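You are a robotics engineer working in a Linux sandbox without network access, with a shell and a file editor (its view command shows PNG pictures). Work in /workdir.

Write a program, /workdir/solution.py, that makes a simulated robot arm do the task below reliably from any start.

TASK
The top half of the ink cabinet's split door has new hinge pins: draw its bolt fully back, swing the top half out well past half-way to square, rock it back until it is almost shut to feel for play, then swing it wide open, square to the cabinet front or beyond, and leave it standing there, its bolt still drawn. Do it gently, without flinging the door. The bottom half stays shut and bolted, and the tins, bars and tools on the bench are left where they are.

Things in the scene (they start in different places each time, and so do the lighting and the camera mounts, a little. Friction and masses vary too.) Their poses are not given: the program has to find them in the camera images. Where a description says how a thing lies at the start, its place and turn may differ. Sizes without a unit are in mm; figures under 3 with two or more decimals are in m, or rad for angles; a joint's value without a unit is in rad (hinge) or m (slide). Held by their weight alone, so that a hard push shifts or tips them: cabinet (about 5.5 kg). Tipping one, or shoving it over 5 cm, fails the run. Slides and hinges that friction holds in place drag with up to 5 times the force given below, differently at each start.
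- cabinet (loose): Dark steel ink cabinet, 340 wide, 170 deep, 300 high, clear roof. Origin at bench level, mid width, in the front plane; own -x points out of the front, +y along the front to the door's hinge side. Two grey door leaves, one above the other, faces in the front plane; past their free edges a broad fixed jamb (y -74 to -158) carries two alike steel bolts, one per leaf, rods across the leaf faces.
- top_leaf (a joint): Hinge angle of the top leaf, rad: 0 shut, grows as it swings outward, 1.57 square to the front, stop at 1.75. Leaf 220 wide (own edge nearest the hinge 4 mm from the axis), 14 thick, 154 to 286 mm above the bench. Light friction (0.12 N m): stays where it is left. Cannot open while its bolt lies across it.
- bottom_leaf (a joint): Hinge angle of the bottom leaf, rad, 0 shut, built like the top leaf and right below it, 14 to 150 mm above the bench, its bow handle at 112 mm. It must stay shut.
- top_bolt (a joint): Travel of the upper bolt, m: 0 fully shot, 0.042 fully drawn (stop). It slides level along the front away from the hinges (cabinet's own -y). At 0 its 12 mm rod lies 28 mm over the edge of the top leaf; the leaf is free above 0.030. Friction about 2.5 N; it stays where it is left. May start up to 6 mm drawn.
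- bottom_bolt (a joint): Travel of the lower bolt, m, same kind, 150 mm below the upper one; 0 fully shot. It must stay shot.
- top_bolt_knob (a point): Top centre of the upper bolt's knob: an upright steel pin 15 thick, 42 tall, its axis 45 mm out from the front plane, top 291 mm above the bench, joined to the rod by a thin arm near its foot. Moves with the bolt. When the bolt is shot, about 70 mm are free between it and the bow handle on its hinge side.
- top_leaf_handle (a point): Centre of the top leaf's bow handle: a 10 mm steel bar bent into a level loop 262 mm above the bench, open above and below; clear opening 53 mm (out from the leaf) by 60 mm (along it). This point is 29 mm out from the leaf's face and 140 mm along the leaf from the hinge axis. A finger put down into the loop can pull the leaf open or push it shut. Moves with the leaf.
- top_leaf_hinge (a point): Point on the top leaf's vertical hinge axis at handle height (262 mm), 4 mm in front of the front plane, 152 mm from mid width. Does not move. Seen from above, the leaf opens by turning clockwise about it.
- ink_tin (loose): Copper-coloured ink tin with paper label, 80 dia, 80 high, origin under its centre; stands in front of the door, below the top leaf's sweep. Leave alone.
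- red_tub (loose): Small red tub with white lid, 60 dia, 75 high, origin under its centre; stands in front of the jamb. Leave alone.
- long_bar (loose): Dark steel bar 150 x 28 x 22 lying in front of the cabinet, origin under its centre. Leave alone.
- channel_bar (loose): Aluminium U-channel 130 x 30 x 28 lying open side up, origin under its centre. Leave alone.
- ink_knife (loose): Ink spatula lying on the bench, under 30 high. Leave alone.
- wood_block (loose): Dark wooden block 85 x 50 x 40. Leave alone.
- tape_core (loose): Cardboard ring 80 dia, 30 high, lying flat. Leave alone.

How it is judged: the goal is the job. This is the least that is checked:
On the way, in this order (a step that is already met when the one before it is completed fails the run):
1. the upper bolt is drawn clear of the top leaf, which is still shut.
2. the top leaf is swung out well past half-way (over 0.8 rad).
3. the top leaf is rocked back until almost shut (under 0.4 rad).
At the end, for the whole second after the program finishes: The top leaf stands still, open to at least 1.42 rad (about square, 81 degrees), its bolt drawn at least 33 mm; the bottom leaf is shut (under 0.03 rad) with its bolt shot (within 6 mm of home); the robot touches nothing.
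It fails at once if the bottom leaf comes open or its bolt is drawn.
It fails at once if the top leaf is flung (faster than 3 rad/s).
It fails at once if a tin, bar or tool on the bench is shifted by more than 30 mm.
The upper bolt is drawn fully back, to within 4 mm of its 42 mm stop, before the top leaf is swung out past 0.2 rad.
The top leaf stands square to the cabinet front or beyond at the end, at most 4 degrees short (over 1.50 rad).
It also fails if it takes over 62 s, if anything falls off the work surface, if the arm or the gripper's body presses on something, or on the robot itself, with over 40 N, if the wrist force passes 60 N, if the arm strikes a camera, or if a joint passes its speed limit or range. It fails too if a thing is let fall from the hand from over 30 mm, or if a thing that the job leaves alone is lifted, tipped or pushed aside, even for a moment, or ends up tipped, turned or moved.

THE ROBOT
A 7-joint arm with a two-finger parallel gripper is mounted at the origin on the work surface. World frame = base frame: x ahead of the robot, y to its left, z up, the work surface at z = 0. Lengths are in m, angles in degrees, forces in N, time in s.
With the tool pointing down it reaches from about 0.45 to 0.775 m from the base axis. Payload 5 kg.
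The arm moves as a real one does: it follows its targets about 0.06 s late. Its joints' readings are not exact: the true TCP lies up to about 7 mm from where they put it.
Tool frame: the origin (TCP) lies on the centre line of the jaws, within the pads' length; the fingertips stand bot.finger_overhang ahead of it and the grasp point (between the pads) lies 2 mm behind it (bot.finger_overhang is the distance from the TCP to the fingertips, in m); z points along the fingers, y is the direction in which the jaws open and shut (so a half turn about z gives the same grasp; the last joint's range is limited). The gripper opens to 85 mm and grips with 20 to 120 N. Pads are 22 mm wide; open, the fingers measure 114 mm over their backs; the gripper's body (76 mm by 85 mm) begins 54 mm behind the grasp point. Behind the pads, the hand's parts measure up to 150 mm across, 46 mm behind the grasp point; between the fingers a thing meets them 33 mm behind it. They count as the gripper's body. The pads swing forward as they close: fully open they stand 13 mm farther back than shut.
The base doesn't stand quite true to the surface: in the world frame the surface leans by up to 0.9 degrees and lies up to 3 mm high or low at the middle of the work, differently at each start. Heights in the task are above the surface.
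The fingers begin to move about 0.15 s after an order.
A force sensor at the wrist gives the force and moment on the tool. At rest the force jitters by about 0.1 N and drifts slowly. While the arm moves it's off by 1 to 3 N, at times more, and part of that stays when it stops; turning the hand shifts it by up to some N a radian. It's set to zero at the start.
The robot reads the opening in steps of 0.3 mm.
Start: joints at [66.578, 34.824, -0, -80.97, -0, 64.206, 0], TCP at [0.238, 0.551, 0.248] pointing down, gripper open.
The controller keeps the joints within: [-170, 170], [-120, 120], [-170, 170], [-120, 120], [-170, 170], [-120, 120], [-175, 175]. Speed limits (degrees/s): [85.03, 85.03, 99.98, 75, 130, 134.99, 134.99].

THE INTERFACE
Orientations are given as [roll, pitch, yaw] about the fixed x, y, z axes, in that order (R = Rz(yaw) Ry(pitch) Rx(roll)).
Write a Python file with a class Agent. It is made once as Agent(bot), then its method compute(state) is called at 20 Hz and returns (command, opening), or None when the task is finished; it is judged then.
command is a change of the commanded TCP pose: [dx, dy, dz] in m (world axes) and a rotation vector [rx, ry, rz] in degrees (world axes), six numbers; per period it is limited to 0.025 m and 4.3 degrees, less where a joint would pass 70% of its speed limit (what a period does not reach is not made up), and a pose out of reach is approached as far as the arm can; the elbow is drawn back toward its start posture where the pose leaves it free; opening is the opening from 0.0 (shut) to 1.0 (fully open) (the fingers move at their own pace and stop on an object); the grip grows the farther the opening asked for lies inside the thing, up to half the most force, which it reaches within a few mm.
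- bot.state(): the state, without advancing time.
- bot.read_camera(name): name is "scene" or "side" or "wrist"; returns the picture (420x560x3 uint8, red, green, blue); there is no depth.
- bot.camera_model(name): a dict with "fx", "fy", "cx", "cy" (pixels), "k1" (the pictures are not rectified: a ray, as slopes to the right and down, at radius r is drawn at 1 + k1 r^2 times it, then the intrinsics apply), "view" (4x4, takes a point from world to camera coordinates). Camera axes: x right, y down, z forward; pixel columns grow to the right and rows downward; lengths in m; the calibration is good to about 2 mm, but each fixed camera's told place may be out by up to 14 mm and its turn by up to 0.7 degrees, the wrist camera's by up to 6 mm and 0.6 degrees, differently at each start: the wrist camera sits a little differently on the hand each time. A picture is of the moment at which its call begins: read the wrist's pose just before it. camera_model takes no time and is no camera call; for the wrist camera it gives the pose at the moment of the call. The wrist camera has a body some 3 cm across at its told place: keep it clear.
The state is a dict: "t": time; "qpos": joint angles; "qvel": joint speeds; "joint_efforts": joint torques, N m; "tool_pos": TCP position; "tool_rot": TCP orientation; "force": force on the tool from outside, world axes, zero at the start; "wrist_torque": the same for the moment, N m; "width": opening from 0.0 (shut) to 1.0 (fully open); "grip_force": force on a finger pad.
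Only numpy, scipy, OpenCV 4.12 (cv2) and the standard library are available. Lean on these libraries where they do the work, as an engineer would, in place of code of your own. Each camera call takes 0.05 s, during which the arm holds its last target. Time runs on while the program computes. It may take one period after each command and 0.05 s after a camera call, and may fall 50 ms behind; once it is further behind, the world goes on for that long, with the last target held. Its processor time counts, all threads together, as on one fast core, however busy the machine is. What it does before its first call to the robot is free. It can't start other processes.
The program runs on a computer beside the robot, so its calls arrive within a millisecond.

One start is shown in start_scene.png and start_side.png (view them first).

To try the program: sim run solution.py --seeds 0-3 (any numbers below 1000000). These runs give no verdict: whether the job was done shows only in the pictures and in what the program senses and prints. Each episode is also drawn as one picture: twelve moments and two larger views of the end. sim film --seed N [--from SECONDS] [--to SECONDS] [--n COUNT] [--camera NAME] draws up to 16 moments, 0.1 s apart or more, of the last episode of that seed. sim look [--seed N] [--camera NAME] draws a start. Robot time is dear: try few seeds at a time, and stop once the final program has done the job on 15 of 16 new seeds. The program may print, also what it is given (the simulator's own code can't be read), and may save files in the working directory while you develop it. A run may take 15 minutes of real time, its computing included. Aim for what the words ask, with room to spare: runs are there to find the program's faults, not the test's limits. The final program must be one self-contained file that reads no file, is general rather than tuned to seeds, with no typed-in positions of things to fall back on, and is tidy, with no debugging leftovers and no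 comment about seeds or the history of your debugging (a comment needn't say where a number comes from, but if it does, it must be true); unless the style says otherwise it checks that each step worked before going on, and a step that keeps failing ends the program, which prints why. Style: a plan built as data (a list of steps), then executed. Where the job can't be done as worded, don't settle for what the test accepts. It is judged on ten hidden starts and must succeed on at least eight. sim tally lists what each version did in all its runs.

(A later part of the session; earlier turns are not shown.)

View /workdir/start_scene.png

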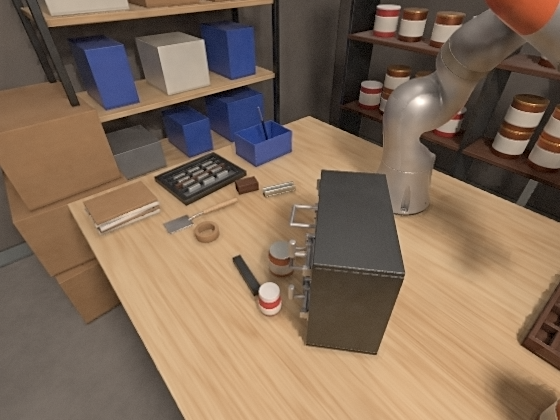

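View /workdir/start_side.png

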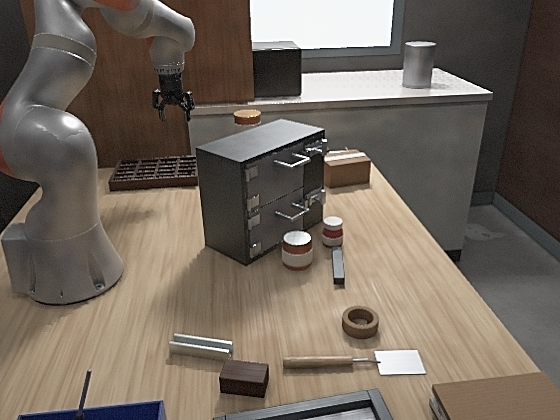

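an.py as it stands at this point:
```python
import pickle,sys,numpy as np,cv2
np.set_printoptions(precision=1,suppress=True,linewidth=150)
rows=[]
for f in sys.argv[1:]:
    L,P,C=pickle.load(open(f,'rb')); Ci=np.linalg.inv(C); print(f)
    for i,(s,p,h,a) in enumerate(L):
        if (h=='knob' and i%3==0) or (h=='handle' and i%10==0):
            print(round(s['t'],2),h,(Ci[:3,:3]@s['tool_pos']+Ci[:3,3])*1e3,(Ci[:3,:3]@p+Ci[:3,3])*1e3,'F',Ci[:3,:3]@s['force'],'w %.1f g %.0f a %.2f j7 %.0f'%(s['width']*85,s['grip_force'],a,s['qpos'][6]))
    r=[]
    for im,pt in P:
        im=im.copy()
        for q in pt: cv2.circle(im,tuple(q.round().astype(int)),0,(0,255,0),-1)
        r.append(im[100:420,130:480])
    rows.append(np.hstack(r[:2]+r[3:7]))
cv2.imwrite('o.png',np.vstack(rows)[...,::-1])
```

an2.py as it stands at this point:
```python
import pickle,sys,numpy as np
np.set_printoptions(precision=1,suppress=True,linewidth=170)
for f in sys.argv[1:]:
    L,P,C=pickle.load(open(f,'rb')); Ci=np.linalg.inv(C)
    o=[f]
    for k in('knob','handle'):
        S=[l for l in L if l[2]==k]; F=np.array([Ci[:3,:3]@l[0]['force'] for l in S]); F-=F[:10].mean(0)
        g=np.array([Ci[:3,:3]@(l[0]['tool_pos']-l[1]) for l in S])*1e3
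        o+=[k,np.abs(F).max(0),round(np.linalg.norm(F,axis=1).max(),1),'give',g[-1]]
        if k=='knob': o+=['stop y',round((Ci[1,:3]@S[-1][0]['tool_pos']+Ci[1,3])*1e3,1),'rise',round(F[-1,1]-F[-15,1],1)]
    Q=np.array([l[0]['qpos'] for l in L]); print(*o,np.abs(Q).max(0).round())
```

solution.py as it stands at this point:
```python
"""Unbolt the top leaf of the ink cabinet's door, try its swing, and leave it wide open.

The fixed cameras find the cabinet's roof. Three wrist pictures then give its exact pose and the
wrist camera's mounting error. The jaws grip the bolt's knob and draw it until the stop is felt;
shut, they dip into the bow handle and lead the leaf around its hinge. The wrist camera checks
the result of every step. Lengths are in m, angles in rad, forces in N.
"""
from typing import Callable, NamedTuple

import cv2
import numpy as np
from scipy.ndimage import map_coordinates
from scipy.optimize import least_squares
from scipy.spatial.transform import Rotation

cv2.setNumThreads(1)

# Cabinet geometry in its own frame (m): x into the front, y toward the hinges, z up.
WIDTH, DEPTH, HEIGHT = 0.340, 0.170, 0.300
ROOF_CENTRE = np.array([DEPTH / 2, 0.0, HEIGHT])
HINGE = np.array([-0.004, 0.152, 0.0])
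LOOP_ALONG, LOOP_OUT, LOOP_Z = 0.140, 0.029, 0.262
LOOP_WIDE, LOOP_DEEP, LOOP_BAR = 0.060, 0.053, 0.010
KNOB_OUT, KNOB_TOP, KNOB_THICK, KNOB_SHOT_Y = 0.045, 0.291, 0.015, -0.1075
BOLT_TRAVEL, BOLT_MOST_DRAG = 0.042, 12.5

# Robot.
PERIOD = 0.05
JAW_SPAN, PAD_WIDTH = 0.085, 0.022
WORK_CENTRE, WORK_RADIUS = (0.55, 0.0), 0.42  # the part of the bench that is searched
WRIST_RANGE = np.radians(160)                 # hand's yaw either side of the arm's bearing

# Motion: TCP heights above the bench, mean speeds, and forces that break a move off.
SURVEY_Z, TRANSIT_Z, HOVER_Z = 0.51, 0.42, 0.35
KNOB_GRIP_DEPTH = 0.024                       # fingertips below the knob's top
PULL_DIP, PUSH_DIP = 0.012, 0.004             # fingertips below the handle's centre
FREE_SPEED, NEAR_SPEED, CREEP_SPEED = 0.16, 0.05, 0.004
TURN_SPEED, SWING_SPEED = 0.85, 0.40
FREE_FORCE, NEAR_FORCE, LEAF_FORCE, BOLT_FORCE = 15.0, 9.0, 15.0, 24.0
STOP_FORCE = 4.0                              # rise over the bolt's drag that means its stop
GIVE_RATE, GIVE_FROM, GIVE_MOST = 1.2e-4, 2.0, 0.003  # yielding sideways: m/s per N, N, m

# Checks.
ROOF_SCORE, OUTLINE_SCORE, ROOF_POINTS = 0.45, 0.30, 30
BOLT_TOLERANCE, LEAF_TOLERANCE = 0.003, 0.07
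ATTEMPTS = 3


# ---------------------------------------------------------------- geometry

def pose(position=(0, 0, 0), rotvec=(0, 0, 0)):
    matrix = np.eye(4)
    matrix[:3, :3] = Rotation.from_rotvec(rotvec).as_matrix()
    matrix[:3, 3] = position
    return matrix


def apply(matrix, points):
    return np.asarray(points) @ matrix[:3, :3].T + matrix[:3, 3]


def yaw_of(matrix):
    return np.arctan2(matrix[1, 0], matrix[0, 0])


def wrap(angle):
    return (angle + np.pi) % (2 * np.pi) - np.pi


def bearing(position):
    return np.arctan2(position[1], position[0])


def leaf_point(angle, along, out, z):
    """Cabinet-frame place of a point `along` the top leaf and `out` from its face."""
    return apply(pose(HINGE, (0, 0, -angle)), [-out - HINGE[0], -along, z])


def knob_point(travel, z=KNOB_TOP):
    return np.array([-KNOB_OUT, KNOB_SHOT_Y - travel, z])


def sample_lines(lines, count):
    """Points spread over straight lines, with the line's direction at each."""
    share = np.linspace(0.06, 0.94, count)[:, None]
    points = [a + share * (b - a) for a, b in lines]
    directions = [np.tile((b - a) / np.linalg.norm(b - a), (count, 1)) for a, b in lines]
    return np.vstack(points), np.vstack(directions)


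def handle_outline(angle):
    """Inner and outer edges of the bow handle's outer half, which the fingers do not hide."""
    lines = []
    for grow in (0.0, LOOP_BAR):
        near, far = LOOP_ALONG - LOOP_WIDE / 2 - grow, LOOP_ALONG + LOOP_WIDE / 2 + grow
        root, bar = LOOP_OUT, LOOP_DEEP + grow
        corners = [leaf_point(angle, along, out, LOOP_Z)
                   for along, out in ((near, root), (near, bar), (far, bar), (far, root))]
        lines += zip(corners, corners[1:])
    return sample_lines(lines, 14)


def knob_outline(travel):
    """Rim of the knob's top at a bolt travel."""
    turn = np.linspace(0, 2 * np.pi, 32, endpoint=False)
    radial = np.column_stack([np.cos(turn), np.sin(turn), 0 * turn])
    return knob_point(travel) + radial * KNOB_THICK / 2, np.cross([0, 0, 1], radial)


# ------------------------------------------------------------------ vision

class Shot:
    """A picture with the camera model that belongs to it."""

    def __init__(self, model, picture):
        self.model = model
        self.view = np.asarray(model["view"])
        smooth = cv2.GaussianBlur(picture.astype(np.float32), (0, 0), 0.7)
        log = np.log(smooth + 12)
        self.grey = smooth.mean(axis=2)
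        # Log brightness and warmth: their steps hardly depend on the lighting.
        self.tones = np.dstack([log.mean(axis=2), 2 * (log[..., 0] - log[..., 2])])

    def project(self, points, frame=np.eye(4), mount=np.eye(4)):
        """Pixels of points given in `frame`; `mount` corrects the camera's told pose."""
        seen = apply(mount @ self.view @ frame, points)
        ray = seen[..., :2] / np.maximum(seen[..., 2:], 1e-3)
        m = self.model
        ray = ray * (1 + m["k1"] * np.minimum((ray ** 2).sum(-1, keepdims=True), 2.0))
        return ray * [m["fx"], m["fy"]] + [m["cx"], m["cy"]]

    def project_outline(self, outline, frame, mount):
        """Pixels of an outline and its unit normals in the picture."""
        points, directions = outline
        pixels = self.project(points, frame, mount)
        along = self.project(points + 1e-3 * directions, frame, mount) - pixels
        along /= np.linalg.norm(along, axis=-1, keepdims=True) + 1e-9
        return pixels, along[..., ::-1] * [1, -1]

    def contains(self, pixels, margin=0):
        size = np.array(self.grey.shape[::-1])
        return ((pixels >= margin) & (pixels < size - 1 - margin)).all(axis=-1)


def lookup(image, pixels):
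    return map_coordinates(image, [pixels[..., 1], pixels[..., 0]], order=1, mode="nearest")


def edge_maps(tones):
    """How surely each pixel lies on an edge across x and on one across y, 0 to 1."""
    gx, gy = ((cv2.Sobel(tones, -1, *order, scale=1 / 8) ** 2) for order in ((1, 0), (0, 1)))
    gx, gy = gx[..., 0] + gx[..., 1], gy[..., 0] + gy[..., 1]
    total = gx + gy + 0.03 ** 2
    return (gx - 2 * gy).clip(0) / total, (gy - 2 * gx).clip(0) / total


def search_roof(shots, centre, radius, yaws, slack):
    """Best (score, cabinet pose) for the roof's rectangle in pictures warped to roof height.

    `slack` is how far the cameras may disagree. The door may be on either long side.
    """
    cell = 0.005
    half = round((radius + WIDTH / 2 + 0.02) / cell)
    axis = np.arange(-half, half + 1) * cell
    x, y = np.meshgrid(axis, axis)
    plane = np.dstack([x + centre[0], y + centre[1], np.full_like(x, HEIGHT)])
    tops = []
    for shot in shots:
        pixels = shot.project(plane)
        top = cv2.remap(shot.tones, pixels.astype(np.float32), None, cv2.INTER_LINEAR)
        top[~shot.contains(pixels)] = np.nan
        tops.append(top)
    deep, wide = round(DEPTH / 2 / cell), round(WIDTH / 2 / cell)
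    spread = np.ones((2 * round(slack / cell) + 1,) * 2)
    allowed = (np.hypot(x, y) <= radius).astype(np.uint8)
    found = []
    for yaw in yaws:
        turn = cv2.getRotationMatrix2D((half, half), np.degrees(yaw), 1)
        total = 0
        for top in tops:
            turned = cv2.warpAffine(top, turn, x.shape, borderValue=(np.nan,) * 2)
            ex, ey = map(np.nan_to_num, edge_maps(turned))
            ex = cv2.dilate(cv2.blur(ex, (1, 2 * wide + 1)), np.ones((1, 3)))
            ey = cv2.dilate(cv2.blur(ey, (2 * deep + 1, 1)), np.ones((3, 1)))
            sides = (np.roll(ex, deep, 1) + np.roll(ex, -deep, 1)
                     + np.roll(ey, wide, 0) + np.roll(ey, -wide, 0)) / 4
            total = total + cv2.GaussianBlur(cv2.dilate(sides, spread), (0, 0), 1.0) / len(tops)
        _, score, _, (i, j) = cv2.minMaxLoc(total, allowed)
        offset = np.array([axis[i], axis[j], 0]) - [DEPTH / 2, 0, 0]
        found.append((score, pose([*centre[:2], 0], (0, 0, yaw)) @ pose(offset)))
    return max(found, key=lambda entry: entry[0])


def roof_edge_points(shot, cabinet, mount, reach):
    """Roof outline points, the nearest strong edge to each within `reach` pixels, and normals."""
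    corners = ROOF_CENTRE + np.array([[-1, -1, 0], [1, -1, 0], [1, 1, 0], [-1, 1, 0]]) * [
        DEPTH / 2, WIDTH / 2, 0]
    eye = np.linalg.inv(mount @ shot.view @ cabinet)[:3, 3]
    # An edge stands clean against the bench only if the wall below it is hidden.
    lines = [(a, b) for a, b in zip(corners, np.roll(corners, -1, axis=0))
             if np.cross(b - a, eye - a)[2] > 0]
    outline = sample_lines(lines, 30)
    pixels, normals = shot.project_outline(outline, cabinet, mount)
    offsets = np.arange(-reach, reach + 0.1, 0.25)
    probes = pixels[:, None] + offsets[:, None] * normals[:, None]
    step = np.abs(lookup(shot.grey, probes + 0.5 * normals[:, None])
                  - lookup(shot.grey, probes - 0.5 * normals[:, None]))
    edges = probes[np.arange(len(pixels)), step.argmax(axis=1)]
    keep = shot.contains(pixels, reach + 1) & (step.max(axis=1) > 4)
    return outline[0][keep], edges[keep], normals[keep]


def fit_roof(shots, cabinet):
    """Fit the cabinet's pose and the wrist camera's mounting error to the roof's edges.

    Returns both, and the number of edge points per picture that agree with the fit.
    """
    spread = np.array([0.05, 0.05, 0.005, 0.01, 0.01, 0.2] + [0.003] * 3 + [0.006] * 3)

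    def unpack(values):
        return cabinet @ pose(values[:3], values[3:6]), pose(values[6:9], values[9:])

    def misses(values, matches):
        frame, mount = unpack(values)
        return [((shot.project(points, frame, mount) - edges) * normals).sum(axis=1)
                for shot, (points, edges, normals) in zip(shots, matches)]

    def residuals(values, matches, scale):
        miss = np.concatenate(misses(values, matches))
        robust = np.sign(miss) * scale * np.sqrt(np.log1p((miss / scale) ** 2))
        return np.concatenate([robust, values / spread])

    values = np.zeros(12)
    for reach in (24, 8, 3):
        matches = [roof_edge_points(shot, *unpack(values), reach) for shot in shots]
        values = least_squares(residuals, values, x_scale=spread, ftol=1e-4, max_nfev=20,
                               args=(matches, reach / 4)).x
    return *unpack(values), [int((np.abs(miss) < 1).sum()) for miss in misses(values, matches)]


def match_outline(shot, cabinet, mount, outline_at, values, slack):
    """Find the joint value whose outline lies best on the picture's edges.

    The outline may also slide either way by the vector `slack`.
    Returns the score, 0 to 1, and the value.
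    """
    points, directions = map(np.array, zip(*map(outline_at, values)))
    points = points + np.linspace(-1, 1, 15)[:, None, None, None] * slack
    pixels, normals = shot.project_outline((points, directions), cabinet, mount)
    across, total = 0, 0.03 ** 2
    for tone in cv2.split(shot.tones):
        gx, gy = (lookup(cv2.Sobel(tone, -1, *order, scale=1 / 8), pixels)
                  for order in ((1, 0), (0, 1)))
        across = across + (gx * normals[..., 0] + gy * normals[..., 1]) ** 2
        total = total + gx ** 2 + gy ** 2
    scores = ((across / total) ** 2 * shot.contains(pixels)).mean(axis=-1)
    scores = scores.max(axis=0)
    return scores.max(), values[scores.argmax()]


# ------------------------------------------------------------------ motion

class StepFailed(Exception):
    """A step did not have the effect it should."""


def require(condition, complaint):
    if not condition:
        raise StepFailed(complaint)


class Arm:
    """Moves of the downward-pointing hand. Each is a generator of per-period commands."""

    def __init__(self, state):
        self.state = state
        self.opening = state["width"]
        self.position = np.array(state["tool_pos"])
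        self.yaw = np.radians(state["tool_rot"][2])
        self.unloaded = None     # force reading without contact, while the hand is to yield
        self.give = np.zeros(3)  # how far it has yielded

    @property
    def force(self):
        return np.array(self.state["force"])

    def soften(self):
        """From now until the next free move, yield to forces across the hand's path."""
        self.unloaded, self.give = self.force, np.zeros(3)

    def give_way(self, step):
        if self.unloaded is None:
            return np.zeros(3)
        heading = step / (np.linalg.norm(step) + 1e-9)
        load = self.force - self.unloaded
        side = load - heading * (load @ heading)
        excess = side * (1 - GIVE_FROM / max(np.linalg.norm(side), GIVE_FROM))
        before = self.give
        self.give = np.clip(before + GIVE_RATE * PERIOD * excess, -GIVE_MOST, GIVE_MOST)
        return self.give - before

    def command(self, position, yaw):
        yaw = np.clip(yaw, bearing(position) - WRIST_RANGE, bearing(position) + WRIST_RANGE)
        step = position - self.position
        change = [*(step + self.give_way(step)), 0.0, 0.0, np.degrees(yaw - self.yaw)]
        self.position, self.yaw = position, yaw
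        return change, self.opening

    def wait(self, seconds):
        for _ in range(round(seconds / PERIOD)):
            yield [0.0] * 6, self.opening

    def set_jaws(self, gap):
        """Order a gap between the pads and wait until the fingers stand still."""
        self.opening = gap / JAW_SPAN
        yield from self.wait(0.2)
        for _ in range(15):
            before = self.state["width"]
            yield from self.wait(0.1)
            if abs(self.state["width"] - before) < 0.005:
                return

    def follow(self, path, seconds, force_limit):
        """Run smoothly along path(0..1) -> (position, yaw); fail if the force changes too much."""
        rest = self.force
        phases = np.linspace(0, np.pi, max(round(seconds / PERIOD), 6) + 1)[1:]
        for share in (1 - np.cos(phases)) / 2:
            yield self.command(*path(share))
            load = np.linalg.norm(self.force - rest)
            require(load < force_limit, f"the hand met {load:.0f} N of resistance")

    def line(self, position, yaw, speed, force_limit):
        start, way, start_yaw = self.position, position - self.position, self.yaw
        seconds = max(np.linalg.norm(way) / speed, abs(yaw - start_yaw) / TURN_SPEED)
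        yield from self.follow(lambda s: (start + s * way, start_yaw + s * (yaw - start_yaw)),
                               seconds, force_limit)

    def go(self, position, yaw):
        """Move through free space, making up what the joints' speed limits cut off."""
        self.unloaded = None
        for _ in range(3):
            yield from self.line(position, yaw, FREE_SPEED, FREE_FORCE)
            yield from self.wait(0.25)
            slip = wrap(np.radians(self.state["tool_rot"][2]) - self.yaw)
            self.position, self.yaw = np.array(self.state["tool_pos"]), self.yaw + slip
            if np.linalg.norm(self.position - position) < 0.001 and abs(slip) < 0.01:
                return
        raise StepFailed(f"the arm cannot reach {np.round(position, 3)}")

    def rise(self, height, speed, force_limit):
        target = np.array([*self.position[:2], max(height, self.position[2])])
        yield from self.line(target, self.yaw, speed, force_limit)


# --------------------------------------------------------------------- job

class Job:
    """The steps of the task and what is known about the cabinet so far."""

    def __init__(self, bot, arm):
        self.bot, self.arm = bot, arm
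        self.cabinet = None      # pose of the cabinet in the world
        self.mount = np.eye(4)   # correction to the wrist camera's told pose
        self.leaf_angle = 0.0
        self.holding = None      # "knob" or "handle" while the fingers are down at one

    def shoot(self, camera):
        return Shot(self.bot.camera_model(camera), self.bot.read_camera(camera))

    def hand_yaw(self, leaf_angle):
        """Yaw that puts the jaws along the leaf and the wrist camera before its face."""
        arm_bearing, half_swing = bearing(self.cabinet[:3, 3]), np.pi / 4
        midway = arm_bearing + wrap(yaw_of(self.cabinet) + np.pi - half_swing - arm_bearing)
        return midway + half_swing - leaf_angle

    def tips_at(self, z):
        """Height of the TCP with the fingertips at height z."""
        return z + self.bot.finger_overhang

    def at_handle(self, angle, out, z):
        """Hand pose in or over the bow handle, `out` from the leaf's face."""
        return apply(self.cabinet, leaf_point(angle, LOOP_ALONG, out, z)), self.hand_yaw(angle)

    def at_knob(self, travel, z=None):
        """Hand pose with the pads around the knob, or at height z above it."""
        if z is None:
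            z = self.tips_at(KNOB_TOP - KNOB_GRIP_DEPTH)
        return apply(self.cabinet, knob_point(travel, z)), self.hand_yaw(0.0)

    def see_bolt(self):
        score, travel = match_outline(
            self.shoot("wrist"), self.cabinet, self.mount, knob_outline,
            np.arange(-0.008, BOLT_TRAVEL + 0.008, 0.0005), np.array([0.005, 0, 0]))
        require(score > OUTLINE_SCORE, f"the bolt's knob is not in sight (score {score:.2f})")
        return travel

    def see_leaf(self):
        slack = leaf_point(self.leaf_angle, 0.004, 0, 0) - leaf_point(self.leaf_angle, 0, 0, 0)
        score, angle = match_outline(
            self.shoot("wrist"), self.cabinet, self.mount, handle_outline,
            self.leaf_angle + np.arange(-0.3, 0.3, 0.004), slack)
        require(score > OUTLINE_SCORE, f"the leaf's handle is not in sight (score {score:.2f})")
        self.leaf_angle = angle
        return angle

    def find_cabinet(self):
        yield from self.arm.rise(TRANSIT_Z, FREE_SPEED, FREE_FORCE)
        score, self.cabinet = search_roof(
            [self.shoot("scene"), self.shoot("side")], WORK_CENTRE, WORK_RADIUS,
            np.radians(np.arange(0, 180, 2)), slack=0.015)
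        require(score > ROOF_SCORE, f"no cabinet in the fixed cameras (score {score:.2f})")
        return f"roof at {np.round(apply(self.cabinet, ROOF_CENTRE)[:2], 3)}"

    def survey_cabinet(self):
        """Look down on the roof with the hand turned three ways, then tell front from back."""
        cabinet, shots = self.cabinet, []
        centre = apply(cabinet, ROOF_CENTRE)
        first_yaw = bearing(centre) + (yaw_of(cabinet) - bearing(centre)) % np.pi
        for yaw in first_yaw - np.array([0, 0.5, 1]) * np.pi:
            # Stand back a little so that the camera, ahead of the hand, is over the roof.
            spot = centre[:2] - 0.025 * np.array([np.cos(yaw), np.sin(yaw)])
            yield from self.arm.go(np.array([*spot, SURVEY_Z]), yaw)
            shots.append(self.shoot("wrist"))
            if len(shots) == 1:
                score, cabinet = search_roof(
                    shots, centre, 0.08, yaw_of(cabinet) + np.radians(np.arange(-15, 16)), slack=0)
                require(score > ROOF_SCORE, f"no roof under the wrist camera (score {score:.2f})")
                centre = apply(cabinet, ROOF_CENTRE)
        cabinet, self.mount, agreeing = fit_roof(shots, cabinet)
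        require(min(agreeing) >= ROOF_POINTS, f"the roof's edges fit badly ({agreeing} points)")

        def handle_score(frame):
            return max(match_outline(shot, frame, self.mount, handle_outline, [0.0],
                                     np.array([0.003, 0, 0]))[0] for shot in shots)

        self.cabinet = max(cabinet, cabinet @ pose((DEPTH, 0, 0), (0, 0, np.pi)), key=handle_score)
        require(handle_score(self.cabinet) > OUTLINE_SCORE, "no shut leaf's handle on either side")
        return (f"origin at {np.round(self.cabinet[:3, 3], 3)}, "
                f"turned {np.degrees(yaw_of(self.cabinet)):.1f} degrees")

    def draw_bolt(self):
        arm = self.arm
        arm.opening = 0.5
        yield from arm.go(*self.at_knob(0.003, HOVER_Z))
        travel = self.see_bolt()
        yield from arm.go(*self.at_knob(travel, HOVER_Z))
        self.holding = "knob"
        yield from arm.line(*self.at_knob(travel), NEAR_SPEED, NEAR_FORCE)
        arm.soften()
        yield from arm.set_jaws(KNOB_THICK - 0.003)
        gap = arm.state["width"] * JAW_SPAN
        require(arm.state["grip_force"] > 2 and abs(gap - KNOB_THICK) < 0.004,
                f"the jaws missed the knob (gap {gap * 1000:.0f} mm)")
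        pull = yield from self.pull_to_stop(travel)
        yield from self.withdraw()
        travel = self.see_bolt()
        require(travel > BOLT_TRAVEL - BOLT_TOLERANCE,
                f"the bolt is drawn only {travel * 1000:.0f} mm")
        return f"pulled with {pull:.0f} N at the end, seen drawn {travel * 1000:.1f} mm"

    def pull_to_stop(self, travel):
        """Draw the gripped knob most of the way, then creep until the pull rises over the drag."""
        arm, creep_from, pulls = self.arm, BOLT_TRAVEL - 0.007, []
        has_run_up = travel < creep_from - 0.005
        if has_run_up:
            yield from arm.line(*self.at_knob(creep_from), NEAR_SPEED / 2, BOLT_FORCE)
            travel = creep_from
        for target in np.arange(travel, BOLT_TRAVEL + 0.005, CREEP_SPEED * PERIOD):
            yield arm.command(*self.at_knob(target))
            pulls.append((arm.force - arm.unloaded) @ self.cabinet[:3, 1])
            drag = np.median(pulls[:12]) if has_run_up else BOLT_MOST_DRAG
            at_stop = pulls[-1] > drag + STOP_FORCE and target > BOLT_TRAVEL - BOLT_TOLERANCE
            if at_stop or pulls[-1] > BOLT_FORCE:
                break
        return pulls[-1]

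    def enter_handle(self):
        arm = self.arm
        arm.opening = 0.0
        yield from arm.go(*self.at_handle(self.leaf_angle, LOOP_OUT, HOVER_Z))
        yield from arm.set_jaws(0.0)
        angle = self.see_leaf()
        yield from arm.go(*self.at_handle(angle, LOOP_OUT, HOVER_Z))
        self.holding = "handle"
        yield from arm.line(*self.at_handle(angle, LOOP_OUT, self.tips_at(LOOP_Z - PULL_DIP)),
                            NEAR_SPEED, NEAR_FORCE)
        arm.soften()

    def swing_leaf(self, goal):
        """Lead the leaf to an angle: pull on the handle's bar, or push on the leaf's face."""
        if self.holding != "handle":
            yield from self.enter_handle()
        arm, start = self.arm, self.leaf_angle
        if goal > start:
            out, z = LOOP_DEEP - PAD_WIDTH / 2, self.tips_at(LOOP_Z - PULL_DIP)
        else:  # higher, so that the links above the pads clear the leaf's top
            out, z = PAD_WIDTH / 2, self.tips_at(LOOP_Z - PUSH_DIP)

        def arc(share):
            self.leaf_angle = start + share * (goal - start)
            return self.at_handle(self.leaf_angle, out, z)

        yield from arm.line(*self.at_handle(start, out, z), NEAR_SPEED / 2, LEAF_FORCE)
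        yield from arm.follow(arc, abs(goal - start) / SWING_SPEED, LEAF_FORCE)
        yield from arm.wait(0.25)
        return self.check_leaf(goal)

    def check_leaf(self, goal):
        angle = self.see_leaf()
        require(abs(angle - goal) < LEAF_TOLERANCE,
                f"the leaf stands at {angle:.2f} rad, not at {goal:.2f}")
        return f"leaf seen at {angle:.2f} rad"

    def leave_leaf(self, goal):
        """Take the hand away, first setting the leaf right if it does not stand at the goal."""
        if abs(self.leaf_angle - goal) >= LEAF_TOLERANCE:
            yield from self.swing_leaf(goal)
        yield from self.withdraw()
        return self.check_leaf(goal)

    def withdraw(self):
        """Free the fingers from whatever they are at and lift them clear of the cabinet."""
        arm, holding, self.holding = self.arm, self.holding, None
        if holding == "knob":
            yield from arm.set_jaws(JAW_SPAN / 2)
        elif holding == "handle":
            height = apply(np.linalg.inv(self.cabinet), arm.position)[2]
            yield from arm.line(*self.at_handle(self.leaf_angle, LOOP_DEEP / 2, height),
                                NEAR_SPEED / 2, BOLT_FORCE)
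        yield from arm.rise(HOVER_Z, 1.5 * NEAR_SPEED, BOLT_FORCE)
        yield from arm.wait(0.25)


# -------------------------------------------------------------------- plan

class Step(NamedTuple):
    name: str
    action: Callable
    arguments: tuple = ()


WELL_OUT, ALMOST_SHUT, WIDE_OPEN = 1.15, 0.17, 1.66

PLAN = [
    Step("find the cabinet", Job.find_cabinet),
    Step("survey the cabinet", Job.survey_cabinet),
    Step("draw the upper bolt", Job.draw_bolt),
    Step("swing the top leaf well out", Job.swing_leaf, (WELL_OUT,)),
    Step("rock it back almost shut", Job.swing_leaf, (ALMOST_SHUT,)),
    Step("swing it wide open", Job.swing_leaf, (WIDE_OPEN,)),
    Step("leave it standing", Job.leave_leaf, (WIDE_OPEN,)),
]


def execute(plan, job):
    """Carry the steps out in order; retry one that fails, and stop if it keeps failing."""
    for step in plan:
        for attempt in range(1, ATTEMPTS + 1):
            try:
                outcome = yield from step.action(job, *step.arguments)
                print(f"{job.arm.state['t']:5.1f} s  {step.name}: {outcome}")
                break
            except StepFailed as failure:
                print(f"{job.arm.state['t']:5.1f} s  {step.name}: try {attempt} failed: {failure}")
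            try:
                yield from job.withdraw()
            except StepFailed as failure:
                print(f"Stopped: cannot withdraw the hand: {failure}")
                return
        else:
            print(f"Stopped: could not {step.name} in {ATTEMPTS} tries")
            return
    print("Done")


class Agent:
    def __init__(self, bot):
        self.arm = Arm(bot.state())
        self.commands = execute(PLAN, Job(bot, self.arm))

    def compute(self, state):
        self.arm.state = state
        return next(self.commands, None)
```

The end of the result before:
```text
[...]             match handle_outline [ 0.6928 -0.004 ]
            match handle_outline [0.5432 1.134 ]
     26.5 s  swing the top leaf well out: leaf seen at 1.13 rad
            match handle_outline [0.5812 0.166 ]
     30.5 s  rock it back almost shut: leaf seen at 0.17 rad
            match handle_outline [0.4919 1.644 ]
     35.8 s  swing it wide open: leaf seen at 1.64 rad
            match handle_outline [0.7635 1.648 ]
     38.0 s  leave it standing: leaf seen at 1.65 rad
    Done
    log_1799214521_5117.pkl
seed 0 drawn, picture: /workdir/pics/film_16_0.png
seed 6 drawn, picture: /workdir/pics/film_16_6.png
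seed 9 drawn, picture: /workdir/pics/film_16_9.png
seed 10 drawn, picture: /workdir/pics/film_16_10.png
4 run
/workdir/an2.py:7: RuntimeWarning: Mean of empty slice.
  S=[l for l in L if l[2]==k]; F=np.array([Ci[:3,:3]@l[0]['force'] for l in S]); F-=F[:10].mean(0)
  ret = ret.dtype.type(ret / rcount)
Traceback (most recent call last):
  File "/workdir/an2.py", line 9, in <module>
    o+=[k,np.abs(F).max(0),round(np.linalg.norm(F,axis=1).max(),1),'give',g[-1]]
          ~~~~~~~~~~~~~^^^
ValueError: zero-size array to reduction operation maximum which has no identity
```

```bash
cd /workdir; python3 an.py log_1799214513_5434.pkl | tail -32; python3 an2.py log_1799214519* log_1799214521*; python3 -c "
import pickle,cv2,numpy as np
L,P,C=pickle.load(open('log_1799214513_5434.pkl','rb'))
r=[]
for im,pt in P[:3]:
    im=im.copy()
    for q in pt: cv2.circle(im,tuple(q.round().astype(int)),1,(0,255,0),-1)
    r.append(im)
cv2.imwrite('o.png',np.hstack(r)[...,::-1])"
```

View /workdir/o.png

```text
13.76 knob [ -45.  -114.   287.9] [ -45. -114.  285.] F [ 0.4  1.2 -1. ] w 42.4 g 0 a 0.00 j7 54
13.91 knob [ -45.  -114.   284.3] [ -45. -114.  284.] F [ 0.2  1.6 -0.6] w 42.4 g 0 a 0.00 j7 54
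14.06 knob [ -45. -114.  284.] [ -45. -114.  284.] F [ 0.   1.6 -0.1] w 42.4 g 0 a 0.00 j7 54
14.21 knob [ -45. -114.  284.] [ -45. -114.  284.] F [-0.   1.5 -0.5] w 21.9 g 0 a 0.00 j7 54
14.36 knob [ -45.  -113.8  284.1] [ -45. -114.  284.] F [0.8 5.  3.5] w 13.1 g 52 a 0.00 j7 54
14.51 knob [ -45.  -113.8  284.1] [ -45.  -115.2  284. ] F [1.3 8.2 3.6] w 13.1 g 52 a 0.00 j7 54
14.66 knob [ -44.8 -115.4  284.1] [ -45.  -118.5  284. ] F [ 3.9 12.5  4.6] w 13.1 g 52 a 0.00 j7 54
14.81 knob [ -44.8 -119.3  284.1] [ -45.  -123.5  284. ] F [ 3.7 12.6  4. ] w 13.1 g 52 a 0.00 j7 55
14.96 knob [ -44.8 -124.5  284.1] [ -45.  -129.2  284. ] F [ 3.6 12.1  2.4] w 13.1 g 52 a 0.00 j7 55
15.11 knob [ -44.7 -130.3  284.1] [ -45.  -134.8  284. ] F [ 3.7 12.3  2.2] w 13.1 g 52 a 0.00 j7 55
15.26 knob [ -44.7 -135.6  284.1] [ -45.  -139.3  284. ] F [ 2.8 12.8  1.1] w 13.1 g 52 a 0.00 j7 55
15.41 knob [ -44.7 -139.6  284.1] [ -45. -142.  284.] F [ 2.6 12.7  1. ] w 13.1 g 52 a 0.00 j7 56
15.56 knob [ -44.8 -141.6  284.1] [ -45.  -142.5  284. ] F [ 2.  10.8  0.6] w 13.1 g 52 a 0.00 j7 56
15.71 knob [ -44.8 -141.9  284.1] [ -45.  -143.1  284. ] F [ 1.8 11.4 -0.1] w 13.1 g 52 a 0.00 j7 56
15.86 knob [ -44.7 -142.5  284.1] [ -45.  -143.7  284. ] F [ 2.5 11.6  0.2] w 13.1 g 52 a 0.00 j7 56
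16.01 knob [ -44.7 -143.1  284. ] [ -45.  -144.3  284. ] F [ 3.  12.1  0.3] w 13.1 g 52 a 0.00 j7 56
16.16 knob [ -44.6 -143.7  284. ] [ -45.  -144.9  284. ] F [ 3.3 12.2  0.2] w 13.1 g 52 a 0.00 j7 56
16.31 knob [ -44.6 -144.3  284. ] [ -45.  -145.5  284. ] F [ 3.5 12.2  0.2] w 13.1 g 52 a 0.00 j7 56
16.46 knob [ -44.6 -144.9  284. ] [ -45.  -146.1  284. ] F [ 3.5 12.1  0.1] w 13.1 g 52 a 0.00 j7 56
16.61 knob [ -44.6 -145.5  284. ] [ -45.  -146.7  284. ] F [ 3.2 12.2 -0.2] w 13.1 g 52 a 0.00 j7 56
16.76 knob [ -44.5 -146.1  284. ] [ -45.  -147.3  284. ] F [ 3.  12.9 -0.1] w 13.1 g 52 a 0.00 j7 56
16.91 knob [ -44.5 -146.7  284. ] [ -45.  -147.9  284. ] F [ 3.2 12.6 -0.4] w 13.1 g 52 a 0.00 j7 56
17.06 knob [ -44.5 -147.3  284. ] [ -45.  -148.5  284. ] F [ 3.3 12.5 -0.3] w 13.1 g 52 a 0.00 j7 56
17.21 knob [ -44.5 -147.9  284. ] [ -45.  -149.1  284. ] F [ 3.3 12.7 -0.2] w 13.1 g 52 a 0.00 j7 56
17.36 knob [ -44.5 -148.5  284. ] [ -45.  -149.7  284. ] F [ 2.9 12.8 -0.6] w 13.1 g 52 a 0.00 j7 56
17.51 knob [ -44.5 -149.1  284. ] [ -45.  -150.3  284. ] F [ 3.  12.6 -0.1] w 13.1 g 52 a 0.00 j7 56
17.66 knob [ -44.4 -149.7  284. ] [ -45.  -150.9  284. ] F [ 3.  12.6  0.1] w 13.1 g 52 a 0.00 j7 57
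17.81 knob [ -44.4 -150.3  284. ] [ -45.  -151.5  284. ] F [ 3.2 12.8  0. ] w 13.1 g 52 a 0.00 j7 57
17.96 knob [ -44.4 -150.9  284. ] [ -45.  -152.1  284. ] F [ 3.  12.4 -0.1] w 13.1 g 52 a 0.00 j7 57
18.11 knob [ -44.4 -151.5  284. ] [ -45.  -152.7  284. ] F [ 3.  12.8 -0.5] w 13.1 g 52 a 0.00 j7 57
18.26 knob [ -44.4 -152.1  284. ] [ -45.  -153.3  284. ] F [ 2.8 12.7 -0.1] w 13.1 g 52 a 0.00 j7 57
18.41 knob [ -44.4 -152.7  284. ] [ -45.  -153.9  284. ] F [ 2.9 12.7 -0.7] w 13.1 g 52 a 0.00 j7 57
log_1799214519_5649.pkl knob [2.7 9.9 4.4] 10.1 give [0.1 0.8 0.5] stop y -149.9 rise 2.7 handle [6.5 6.2 5.3] 7.8 give [ 1.2 -0.1 -0.6] [ 67.  60.  16. 105.   8.  99. 152.]
log_1799214521_4959.pkl knob [3.  7.4 3. ] 7.7 give [0.3 0.8 0.3] stop y -149.9 rise 3.2 handle [6.3 5.  3.9] 6.9 give [ 0.8 -0.3  0.2] [ 67.  45.  11.  89.   6.  94. 128.]
log_1799214521_5117.pkl knob [3.2 5.2 2.9] 5.9 give [0.3 0.7 0.2] stop y -150.0 rise 2.9 handle [5.9 6.4 6.3] 8.8 give [ 0.9 -0.5  0.8] [ 67.  41.  13.  95.   6.  93. 126.]
```

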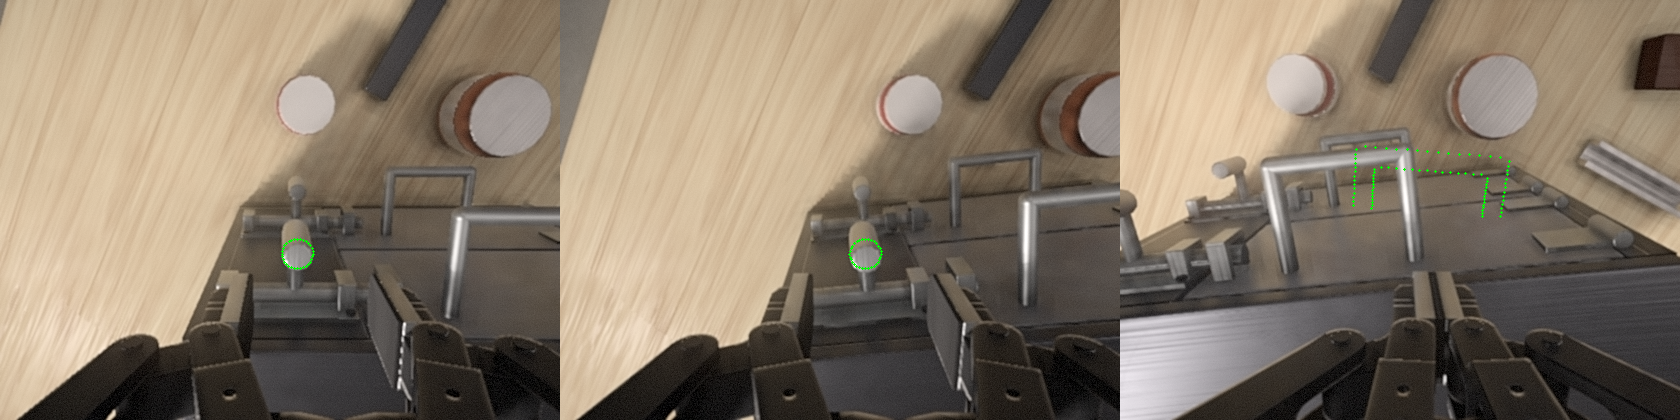

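```bash
cd /workdir; python3 - <<'E'
v=open('solution.py').read()
def R(a,b):
    global v
    assert v.count(a)==1,a
    v=v.replace(a,b)
R('''wrist camera's mounting error. The jaws grip the bolt's knob and draw it until the stop is felt;
shut, they dip into the bow handle and lead the leaf around its hinge. The wrist camera checks
the result of every step. Lengths are in m, angles in rad, forces in N.
''','''wrist camera's mounting error. The jaws grip the bolt's knob, bear down on it to keep the loose
cabinet from sliding, and draw it until the stop is felt. Shut, they then dip into the bow handle
and lead the leaf around its hinge. The wrist camera checks the result of every step.
Lengths are in m, angles in rad, forces in N.
''')
R("15.0, 24.0","15.0, 22.0")
R("STOP_FORCE = 4.0 ","STEADY_FORCE = 28.0                           # downward on the knob while the bolt is drawn\nSTOP_FORCE = 3.0 ")
R('''def wrap(''','''def levelled(matrix):
    """The same place and turn on the bench, without height or lean."""
    return pose([*matrix[:2, 3], 0], (0, 0, yaw_of(matrix)))


def wrap(''')
R('''def fit_roof(shots, cabinet):
    """Fit the cabinet's pose and the wrist camera's mounting error to the roof's edges.

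    Returns both, and the number of edge points per picture that agree with the fit.
    """
    spread = np.array([0.05, 0.05, 0.005, 0.01, 0.01, 0.2] + [0.003] * 3 + [0.006] * 3)

    def unpack(values):
        return cabinet @ pose(values[:3], values[3:6]), pose(values[6:9], values[9:])
''','''def fit_roof(shots, cabinet, mount, spread):
    """Refine the cabinet's pose and the wrist camera's mounting error on the roof's edges.

    `spread` says how far each of their twelve values may be off.
    """
    def unpack(values):
        return cabinet @ pose(values[:3], values[3:6]), pose(values[6:9], values[9:]) @ mount
''')
R('''        frame, mount = unpack(values)
        return [((shot.project(points, frame, mount) - edges)''','''        poses = unpack(values)
        return [((shot.project(points, *poses) - edges)''')
R('''    return *unpack(values), [int((np.abs(miss) < 1).sum()) for miss in misses(values, matches)]
''','''    agreeing = min((np.abs(miss) < 1).sum() for miss in misses(values, matches))
    require(agreeing >= ROOF_POINTS, f"the roof's edges fit badly ({agreeing} points agree)")
    return unpack(values)
''')
blk='''class StepFailed(Exception):
    """A step did not have the effect it should."""


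def require(condition, complaint):
    if not condition:
        raise StepFailed(complaint)


'''
R(blk,"")
R("ATTEMPTS = 3\n\n\n",'''ATTEMPTS = 3

# Expected errors in a roof fit: cabinet's shift and turn, wrist camera's shift and turn.
ALL_UNKNOWN = np.array([0.05, 0.05, 0.005, 0.01, 0.01, 0.2] + [0.003] * 3 + [0.006] * 3)
ONLY_SLID = np.array([0.05, 0.05, 0.001, 0.001, 0.001, 0.2] + [1e-5] * 6)


'''+blk)
R('''    Best (score''' if False else '''"""Best (score, cabinet pose) for the roof's rectangle in pictures warped to roof height.''','''"""Cabinet pose that best fits the roof's rectangle in pictures warped to roof height.''')
R('''    return max(found, key=lambda entry: entry[0])
''','''    score, cabinet = max(found, key=lambda entry: entry[0])
    require(score > ROOF_SCORE, f"the cabinet's roof is not in sight (score {score:.2f})")
    return cabinet


def search_roof_near(shot, cabinet):
    """Shift and turn a rough cabinet pose onto the roof as one wrist picture shows it."""
    yaws = yaw_of(cabinet) + np.radians(np.arange(-15, 16))
    found = search_roof([shot], apply(cabinet, ROOF_CENTRE), 0.08, yaws, slack=0)
    return found @ np.linalg.inv(levelled(cabinet)) @ cabinet
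''')
R('''        score, self.cabinet = search_roof(''','''        self.cabinet = search_roof(''')
R('''        require(score > ROOF_SCORE, f"no cabinet in the fixed cameras (score {score:.2f})")
''','')
R('''                score, cabinet = search_roof(
                    shots, centre, 0.08, yaw_of(cabinet) + np.radians(np.arange(-15, 16)), slack=0)
                require(score > ROOF_SCORE, f"no roof under the wrist camera (score {score:.2f})")
''','''                cabinet = search_roof_near(shots[0], cabinet)
''')
R('''        cabinet, self.mount, agreeing = fit_roof(shots, cabinet)
        require(min(agreeing) >= ROOF_POINTS, f"the roof's edges fit badly ({agreeing} points)")
''','''        cabinet, self.mount = fit_roof(shots, cabinet, np.eye(4), ALL_UNKNOWN)
''')
# arm
R('''        self.give = np.zeros(3)  # how far it has yielded
''','''        self.give = np.zeros(3)  # how far it has yielded
        self.press = 0.0         # downward force that it keeps up while yielding
''')
R("load = self.force - self.unloaded\n","load = self.force - self.unloaded - [0, 0, self.press]\n")
R("yield [0.0] * 6, self.opening","yield self.command(self.position, self.yaw)")
R('''    def set_jaws(''','''    def bear_down(self, force, seconds):
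        self.press = force
        yield from self.wait(seconds)

    def set_jaws(''')
# job
R('''    def see_bolt(self):
        score, travel = match_outline(
            self.shoot("wrist"), self''','''    def see_bolt(self, shot):
        score, travel = match_outline(
            shot, self''')
a=v.index("    def draw_bolt"); b=v.index("    def pull_to_stop")
v=v[:a]+'''    def draw_bolt(self):
        arm = self.arm
        arm.opening = 0.5
        yield from arm.go(*self.at_knob(self.bolt_travel, HOVER_Z))
        travel = self.see_bolt(self.shoot("wrist"))
        yield from arm.go(*self.at_knob(travel, HOVER_Z))
        self.holding = "knob"
        yield from arm.line(*self.at_knob(travel), NEAR_SPEED, NEAR_FORCE)
        arm.soften()
        yield from arm.set_jaws(KNOB_THICK - 0.003)
        gap = arm.state["width"] * JAW_SPAN
        require(arm.state["grip_force"] > 2 and abs(gap - KNOB_THICK) < 0.004,
                f"the jaws missed the knob (gap {gap * 1000:.0f} mm)")
        # A stiff bolt can drag harder than the bench holds the cabinet by its weight alone.
        yield from arm.bear_down(STEADY_FORCE, 1.0)
        pull = yield from self.pull_to_stop(travel)
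        yield from self.withdraw()
        shift = yield from self.inspect_bolt()
        drawn = f"drawn {self.bolt_travel * 1000:.1f} mm"
        require(self.bolt_travel > BOLT_TRAVEL - BOLT_TOLERANCE, f"the bolt is only {drawn}")
        return f"{drawn}, last pull {pull:.0f} N, cabinet moved {shift * 1000:.1f} mm"

    def inspect_bolt(self):
        """Measure cabinet and bolt in one picture; return how far the cabinet has slid."""
        before = self.cabinet
        yield from self.arm.go(apply(before, [0.07, -0.01, SURVEY_Z]), self.hand_yaw(0.0))
        shot = self.shoot("wrist")
        self.cabinet, _ = fit_roof([shot], search_roof_near(shot, before), self.mount, ONLY_SLID)
        self.bolt_travel = self.see_bolt(shot)
        return np.linalg.norm((self.cabinet - before)[:2, 3])

'''+v[b:]
R('''        self.leaf_angle = 0.0
''','''        self.bolt_travel = 0.0
        self.leaf_angle = 0.0
''')
R('''        if holding == "knob":
''','''        if holding == "knob":
            yield from arm.bear_down(0.0, 0.5)
''')
open('solution.py','w').write(v)
w=open('wrap.txt').read()
a=w.index("def fit_roof"); b=w.index("_si=")
w=w[:a]+'''_rq=require
def require(c,m):
    if 'roof' in m: print('        chk',m[-22:])
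    _rq(c,m)
def fit_roof(s,c,m,sp):
    r=_fr(s,c,m,sp); print('        fit',(r[0][:3,3]*1e3).round(1),np.degrees(yaw_of(r[0])).round(2),(r[1][:3,3]*1e3).round(1)); return r
'''+w[b:]
open('wrap.txt','w').write(w)
E
rm log_*; cat solution.py wrap.txt > dev.py; sim run dev.py --seeds 9,1; python3 an2.py log_*; python3 an.py log_*_54* | grep knob
```

```text
seed 9: ran (44.56 s, 0.31 s of it while the program computed)
  peaks (forces smoothed over 0.04 s; joint_speed as a share of its limit): {'wrist_N': 30.48, 'joint_speed': 0.58}
  printed:
            chk  in sight (score 0.78)
      1.1 s  find the cabinet: roof at [ 0.5   -0.035]
            chk  in sight (score 0.84)
            chk adly (78 points agree)
            fit [ 543.4 -113.7    1.3] 116.18 [ 2.1  1.7 -0. ]
     10.2 s  survey the cabinet: origin at [ 0.543 -0.114  0.001], turned 116.2 degrees
            match knob_outline [0.7779 0.0065]
            chk  in sight (score 0.78)
            chk dly (106 points agree)
            fit [ 546.1 -113.6    1.6] 116.77 [ 2.1  1.7 -0. ]
            match knob_outline [0.6512 0.0415]
     24.0 s  draw the upper bolt: drawn 41.5 mm, last pull 14 N, cabinet moved 2.7 mm
            match handle_outline [ 0.6788 -0.004 ]
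            match handle_outline [0.4746 1.138 ]
     31.7 s  swing the top leaf well out: leaf seen at 1.14 rad
            match handle_outline [0.575 0.166]
     35.8 s  rock it back almost shut: leaf seen at 0.17 rad
            match handle_outline [0.4744 1.644 ]
     41.1 s  swing it wide open: leaf seen at 1.64 rad
            match handle_outline [0.7006 1.648 ]
     43.2 s  leave it standing: leaf seen at 1.65 rad
    Done
    log_1799214664_5460.pkl
seed 1: ran (42.44 s, 0.29 s of it while the program computed)
  peaks (forces smoothed over 0.04 s; joint_speed as a share of its limit): {'wrist_N': 31.24, 'joint_speed': 0.57}
  printed:
            chk  in sight (score 0.75)
      1.1 s  find the cabinet: roof at [0.502 0.247]
            chk  in sight (score 0.87)
            chk adly (78 points agree)
            fit [5.598e+02 2.220e+02 5.000e-01] 150.41 [-4.4  2.6  0.6]
      8.6 s  survey the cabinet: origin at [0.56  0.222 0.   ], turned 150.4 degrees
            match knob_outline [0.634 0.001]
            chk  in sight (score 0.81)
            chk dly (101 points agree)
            fit [560.  222.4   0.7] 150.53 [-4.4  2.6  0.6]
            match knob_outline [0.7308 0.0415]
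     21.9 s  draw the upper bolt: drawn 41.5 mm, last pull 16 N, cabinet moved 0.4 mm
            match handle_outline [ 0.6648 -0.004 ]
            match handle_outline [0.5091 1.134 ]
     29.6 s  swing the top leaf well out: leaf seen at 1.13 rad
            match handle_outline [0.6625 0.17  ]
     33.6 s  rock it back almost shut: leaf seen at 0.17 rad
            match handle_outline [0.5519 1.648 ]
     38.9 s  swing it wide open: leaf seen at 1.65 rad
            match handle_outline [0.8106 1.652 ]
     41.0 s  leave it standing: leaf seen at 1.65 rad
    Done
    log_1799214660_5599.pkl
seed 1 drawn, picture: /workdir/pics/film_18_1.png
seed 9 drawn, picture: /workdir/pics/film_18_9.png
2 run
log_1799214660_5599.pkl knob [ 3.3 14.3 26.1] 29.8 give [ 0.1  1.4 -0.5] stop y -149.2 rise 2.9 handle [4.6 7.8 4.6] 9.2 give [ 0.5 -0.3  0.4] [ 67.  57.  14.  83.   7.  97. 125.]
log_1799214664_5460.pkl knob [ 4.6 13.8 26.7] 30.0 give [ 0.6  1.4 -0.7] stop y -150.0 rise 1.6 handle [5.3 6.8 4.9] 8.8 give [ 0.8 -0.6  1.1] [ 67.  48.  15.  91.   6.  95. 125.]
12.71 knob [ -45.1 -111.1  349.4] [ -45.1 -111.1  347.6] F [0.  1.4 0.1] w 42.4 g 0 a 0.00 j7 53
12.86 knob [ -45.1 -111.1  346. ] [ -45.1 -111.1  341.4] F [-0.   1.5  0.4] w 42.4 g 0 a 0.00 j7 53
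13.01 knob [ -45.1 -111.1  338.7] [ -45.1 -111.1  332. ] F [0.3 1.3 0.4] w 42.4 g 0 a 0.00 j7 54
13.16 knob [ -45.1 -111.1  328.6] [ -45.1 -111.1  320.7] F [0.2 2.6 0.5] w 42.4 g 0 a 0.00 j7 54
13.31 knob [ -45.1 -111.1  316.9] [ -45.1 -111.1  308.8] F [-0.6  1.9  0.1] w 42.4 g 0 a 0.00 j7 54
13.46 knob [ -45.1 -111.1  305.2] [ -45.1 -111.1  297.9] F [ 0.7  1.9 -0.8] w 42.4 g 0 a 0.00 j7 54
13.61 knob [ -45.1 -111.1  295. ] [ -45.1 -111.1  289.5] F [ 0.5  1.  -0.8] w 42.4 g 0 a 0.00 j7 54
13.76 knob [ -45.1 -111.1  287.6] [ -45.1 -111.1  284.6] F [ 0.4  1.2 -1. ] w 42.4 g 0 a 0.00 j7 54
13.91 knob [ -45.1 -111.   284. ] [ -45.1 -111.1  283.7] F [ 0.2  1.7 -0.6] w 42.4 g 0 a 0.00 j7 54
14.06 knob [ -45.1 -111.1  283.7] [ -45.1 -111.1  283.7] F [ 0.   1.6 -0.1] w 42.4 g 0 a 0.00 j7 54
14.21 knob [ -45.1 -111.1  283.7] [ -45.1 -111.1  283.7] F [-0.   1.6 -0.5] w 21.9 g 0 a 0.00 j7 54
14.36 knob [ -45.1 -110.8  283.8] [ -45.1 -111.1  283.7] F [0.8 4.1 3. ] w 13.1 g 52 a 0.00 j7 54
14.51 knob [ -45.1 -110.8  283.8] [ -45.1 -111.1  283.7] F [0.7 4.5 5.1] w 13.1 g 52 a 0.00 j7 54
14.66 knob [ -45.1 -110.8  283.6] [ -45.1 -111.1  283.7] F [ 1.   5.2 10. ] w 13.1 g 52 a 0.00 j7 54
14.81 knob [ -45.2 -110.8  283.5] [ -45.1 -111.1  283.7] F [ 1.3  5.3 13.8] w 13.1 g 53 a 0.00 j7 54
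14.96 knob [ -45.2 -110.8  283.5] [ -45.1 -111.1  283.7] F [ 1.4  5.2 15.9] w 13.1 g 53 a 0.00 j7 54
15.11 knob [ -45.2 -110.8  283.4] [ -45.1 -111.1  283.7] F [ 1.6  5.2 18.1] w 13.1 g 53 a 0.00 j7 54
15.26 knob [ -45.2 -110.8  283.4] [ -45.1 -111.1  283.7] F [ 1.4  5.2 19.8] w 13.1 g 53 a 0.00 j7 54
15.41 knob [ -45.2 -110.8  283.3] [ -45.1 -111.2  283.7] F [ 1.2  4.8 21. ] w 13.1 g 54 a 0.00 j7 54
15.56 knob [ -45.2 -111.   283.3] [ -45.1 -113.2  283.7] F [ 2.1 12.7 23.8] w 13.1 g 54 a 0.00 j7 54
15.71 knob [ -45.2 -113.4  283.2] [ -45.2 -117.1  283.7] F [ 3.3 13.3 24.2] w 13.1 g 54 a 0.00 j7 55
15.86 knob [ -45.2 -117.8  283.2] [ -45.2 -122.4  283.7] F [ 3.5 13.4 24.7] w 13.1 g 54 a 0.00 j7 55
16.01 knob [ -45.2 -123.4  283.2] [ -45.3 -128.2  283.7] F [ 3.9 13.7 24.3] w 13.1 g 54 a 0.00 j7 55
16.16 knob [ -45.2 -129.2  283.1] [ -45.3 -133.6  283.7] F [ 4.1 13.4 24.3] w 13.1 g 54 a 0.00 j7 55
16.31 knob [ -45.2 -134.1  283.1] [ -45.4 -137.5  283.7] F [ 4.1 13.2 24.6] w 13.1 g 54 a 0.00 j7 56
16.46 knob [ -45.2 -137.5  283.1] [ -45.4 -139.5  283.7] F [ 4.2 12.7 24.6] w 13.1 g 54 a 0.00 j7 56
16.61 knob [ -45.2 -138.7  283.1] [ -45.4 -139.8  283.7] F [ 3.4 13.1 24.6] w 13.1 g 54 a 0.00 j7 56
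16.76 knob [ -45.2 -139.1  283.1] [ -45.4 -140.4  283.7] F [ 2.5 13.9 24.6] w 13.1 g 54 a 0.00 j7 56
16.91 knob [ -45.2 -139.7  283.1] [ -45.4 -141.   283.7] F [ 2.7 13.5 24.7] w 13.1 g 54 a 0.00 j7 56
17.06 knob [ -45.2 -140.3  283.1] [ -45.4 -141.6  283.7] F [ 2.8 13.3 25. ] w 13.1 g 54 a 0.00 j7 56
17.21 knob [ -45.2 -140.9  283.1] [ -45.4 -142.2  283.7] F [ 3.  13.5 25.4] w 13.1 g 54 a 0.00 j7 56
17.36 knob [ -45.2 -141.5  283.1] [ -45.4 -142.8  283.7] F [ 2.6 13.6 25.2] w 13.1 g 54 a 0.00 j7 56
17.51 knob [ -45.2 -142.1  283.1] [ -45.4 -143.4  283.7] F [ 2.8 13.4 25.8] w 13.1 g 54 a 0.00 j7 56
17.66 knob [ -45.2 -142.7  283. ] [ -45.4 -144.   283.7] F [ 2.8 13.3 26.1] w 13.1 g 54 a 0.00 j7 56
17.81 knob [ -45.2 -143.3  283. ] [ -45.5 -144.6  283.7] F [ 2.9 13.5 26.2] w 13.1 g 54 a 0.00 j7 56
17.96 knob [ -45.1 -143.9  283. ] [ -45.5 -145.2  283.7] F [ 2.8 13.1 26.1] w 13.1 g 54 a 0.00 j7 56
18.11 knob [ -45.1 -144.5  283. ] [ -45.5 -145.8  283.7] F [ 2.7 13.4 25.9] w 13.1 g 54 a 0.00 j7 56
18.26 knob [ -45.1 -145.1  283. ] [ -45.5 -146.4  283.7] F [ 2.5 13.4 26.3] w 13.1 g 54 a 0.00 j7 57
18.41 knob [ -45.1 -145.7  283. ] [ -45.5 -147.   283.7] F [ 2.6 13.3 25.8] w 13.1 g 54 a 0.00 j7 57
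18.56 knob [ -45.1 -146.3  283. ] [ -45.5 -147.6  283.7] F [ 2.7 13.2 26.2] w 13.1 g 54 a 0.00 j7 57
18.71 knob [ -45.1 -146.9  283. ] [ -45.5 -148.2  283.7] F [ 2.4 13.1 25.9] w 13.1 g 54 a 0.00 j7 57
18.86 knob [ -45.1 -147.5  283. ] [ -45.5 -148.8  283.7] F [ 3.  13.1 26. ] w 13.1 g 54 a 0.00 j7 57
19.01 knob [ -45.1 -148.1  283. ] [ -45.5 -149.4  283.7] F [ 2.6 13.3 26.2] w 13.1 g 54 a 0.00 j7 57
19.16 knob [ -45.1 -148.7  283. ] [ -45.5 -150.   283.7] F [ 3.4 14.8 26.3] w 13.1 g 54 a 0.00 j7 57
19.31 knob [ -45.  -149.2  283. ] [ -45.5 -150.6  283.7] F [ 3.9 14.5 26.9] w 13.1 g 54 a 0.00 j7 57
19.46 knob [ -44.9 -149.8  283. ] [ -45.5 -151.2  283.7] F [ 4.8 14.9 26.4] w 13.1 g 54 a 0.00 j7 57
```

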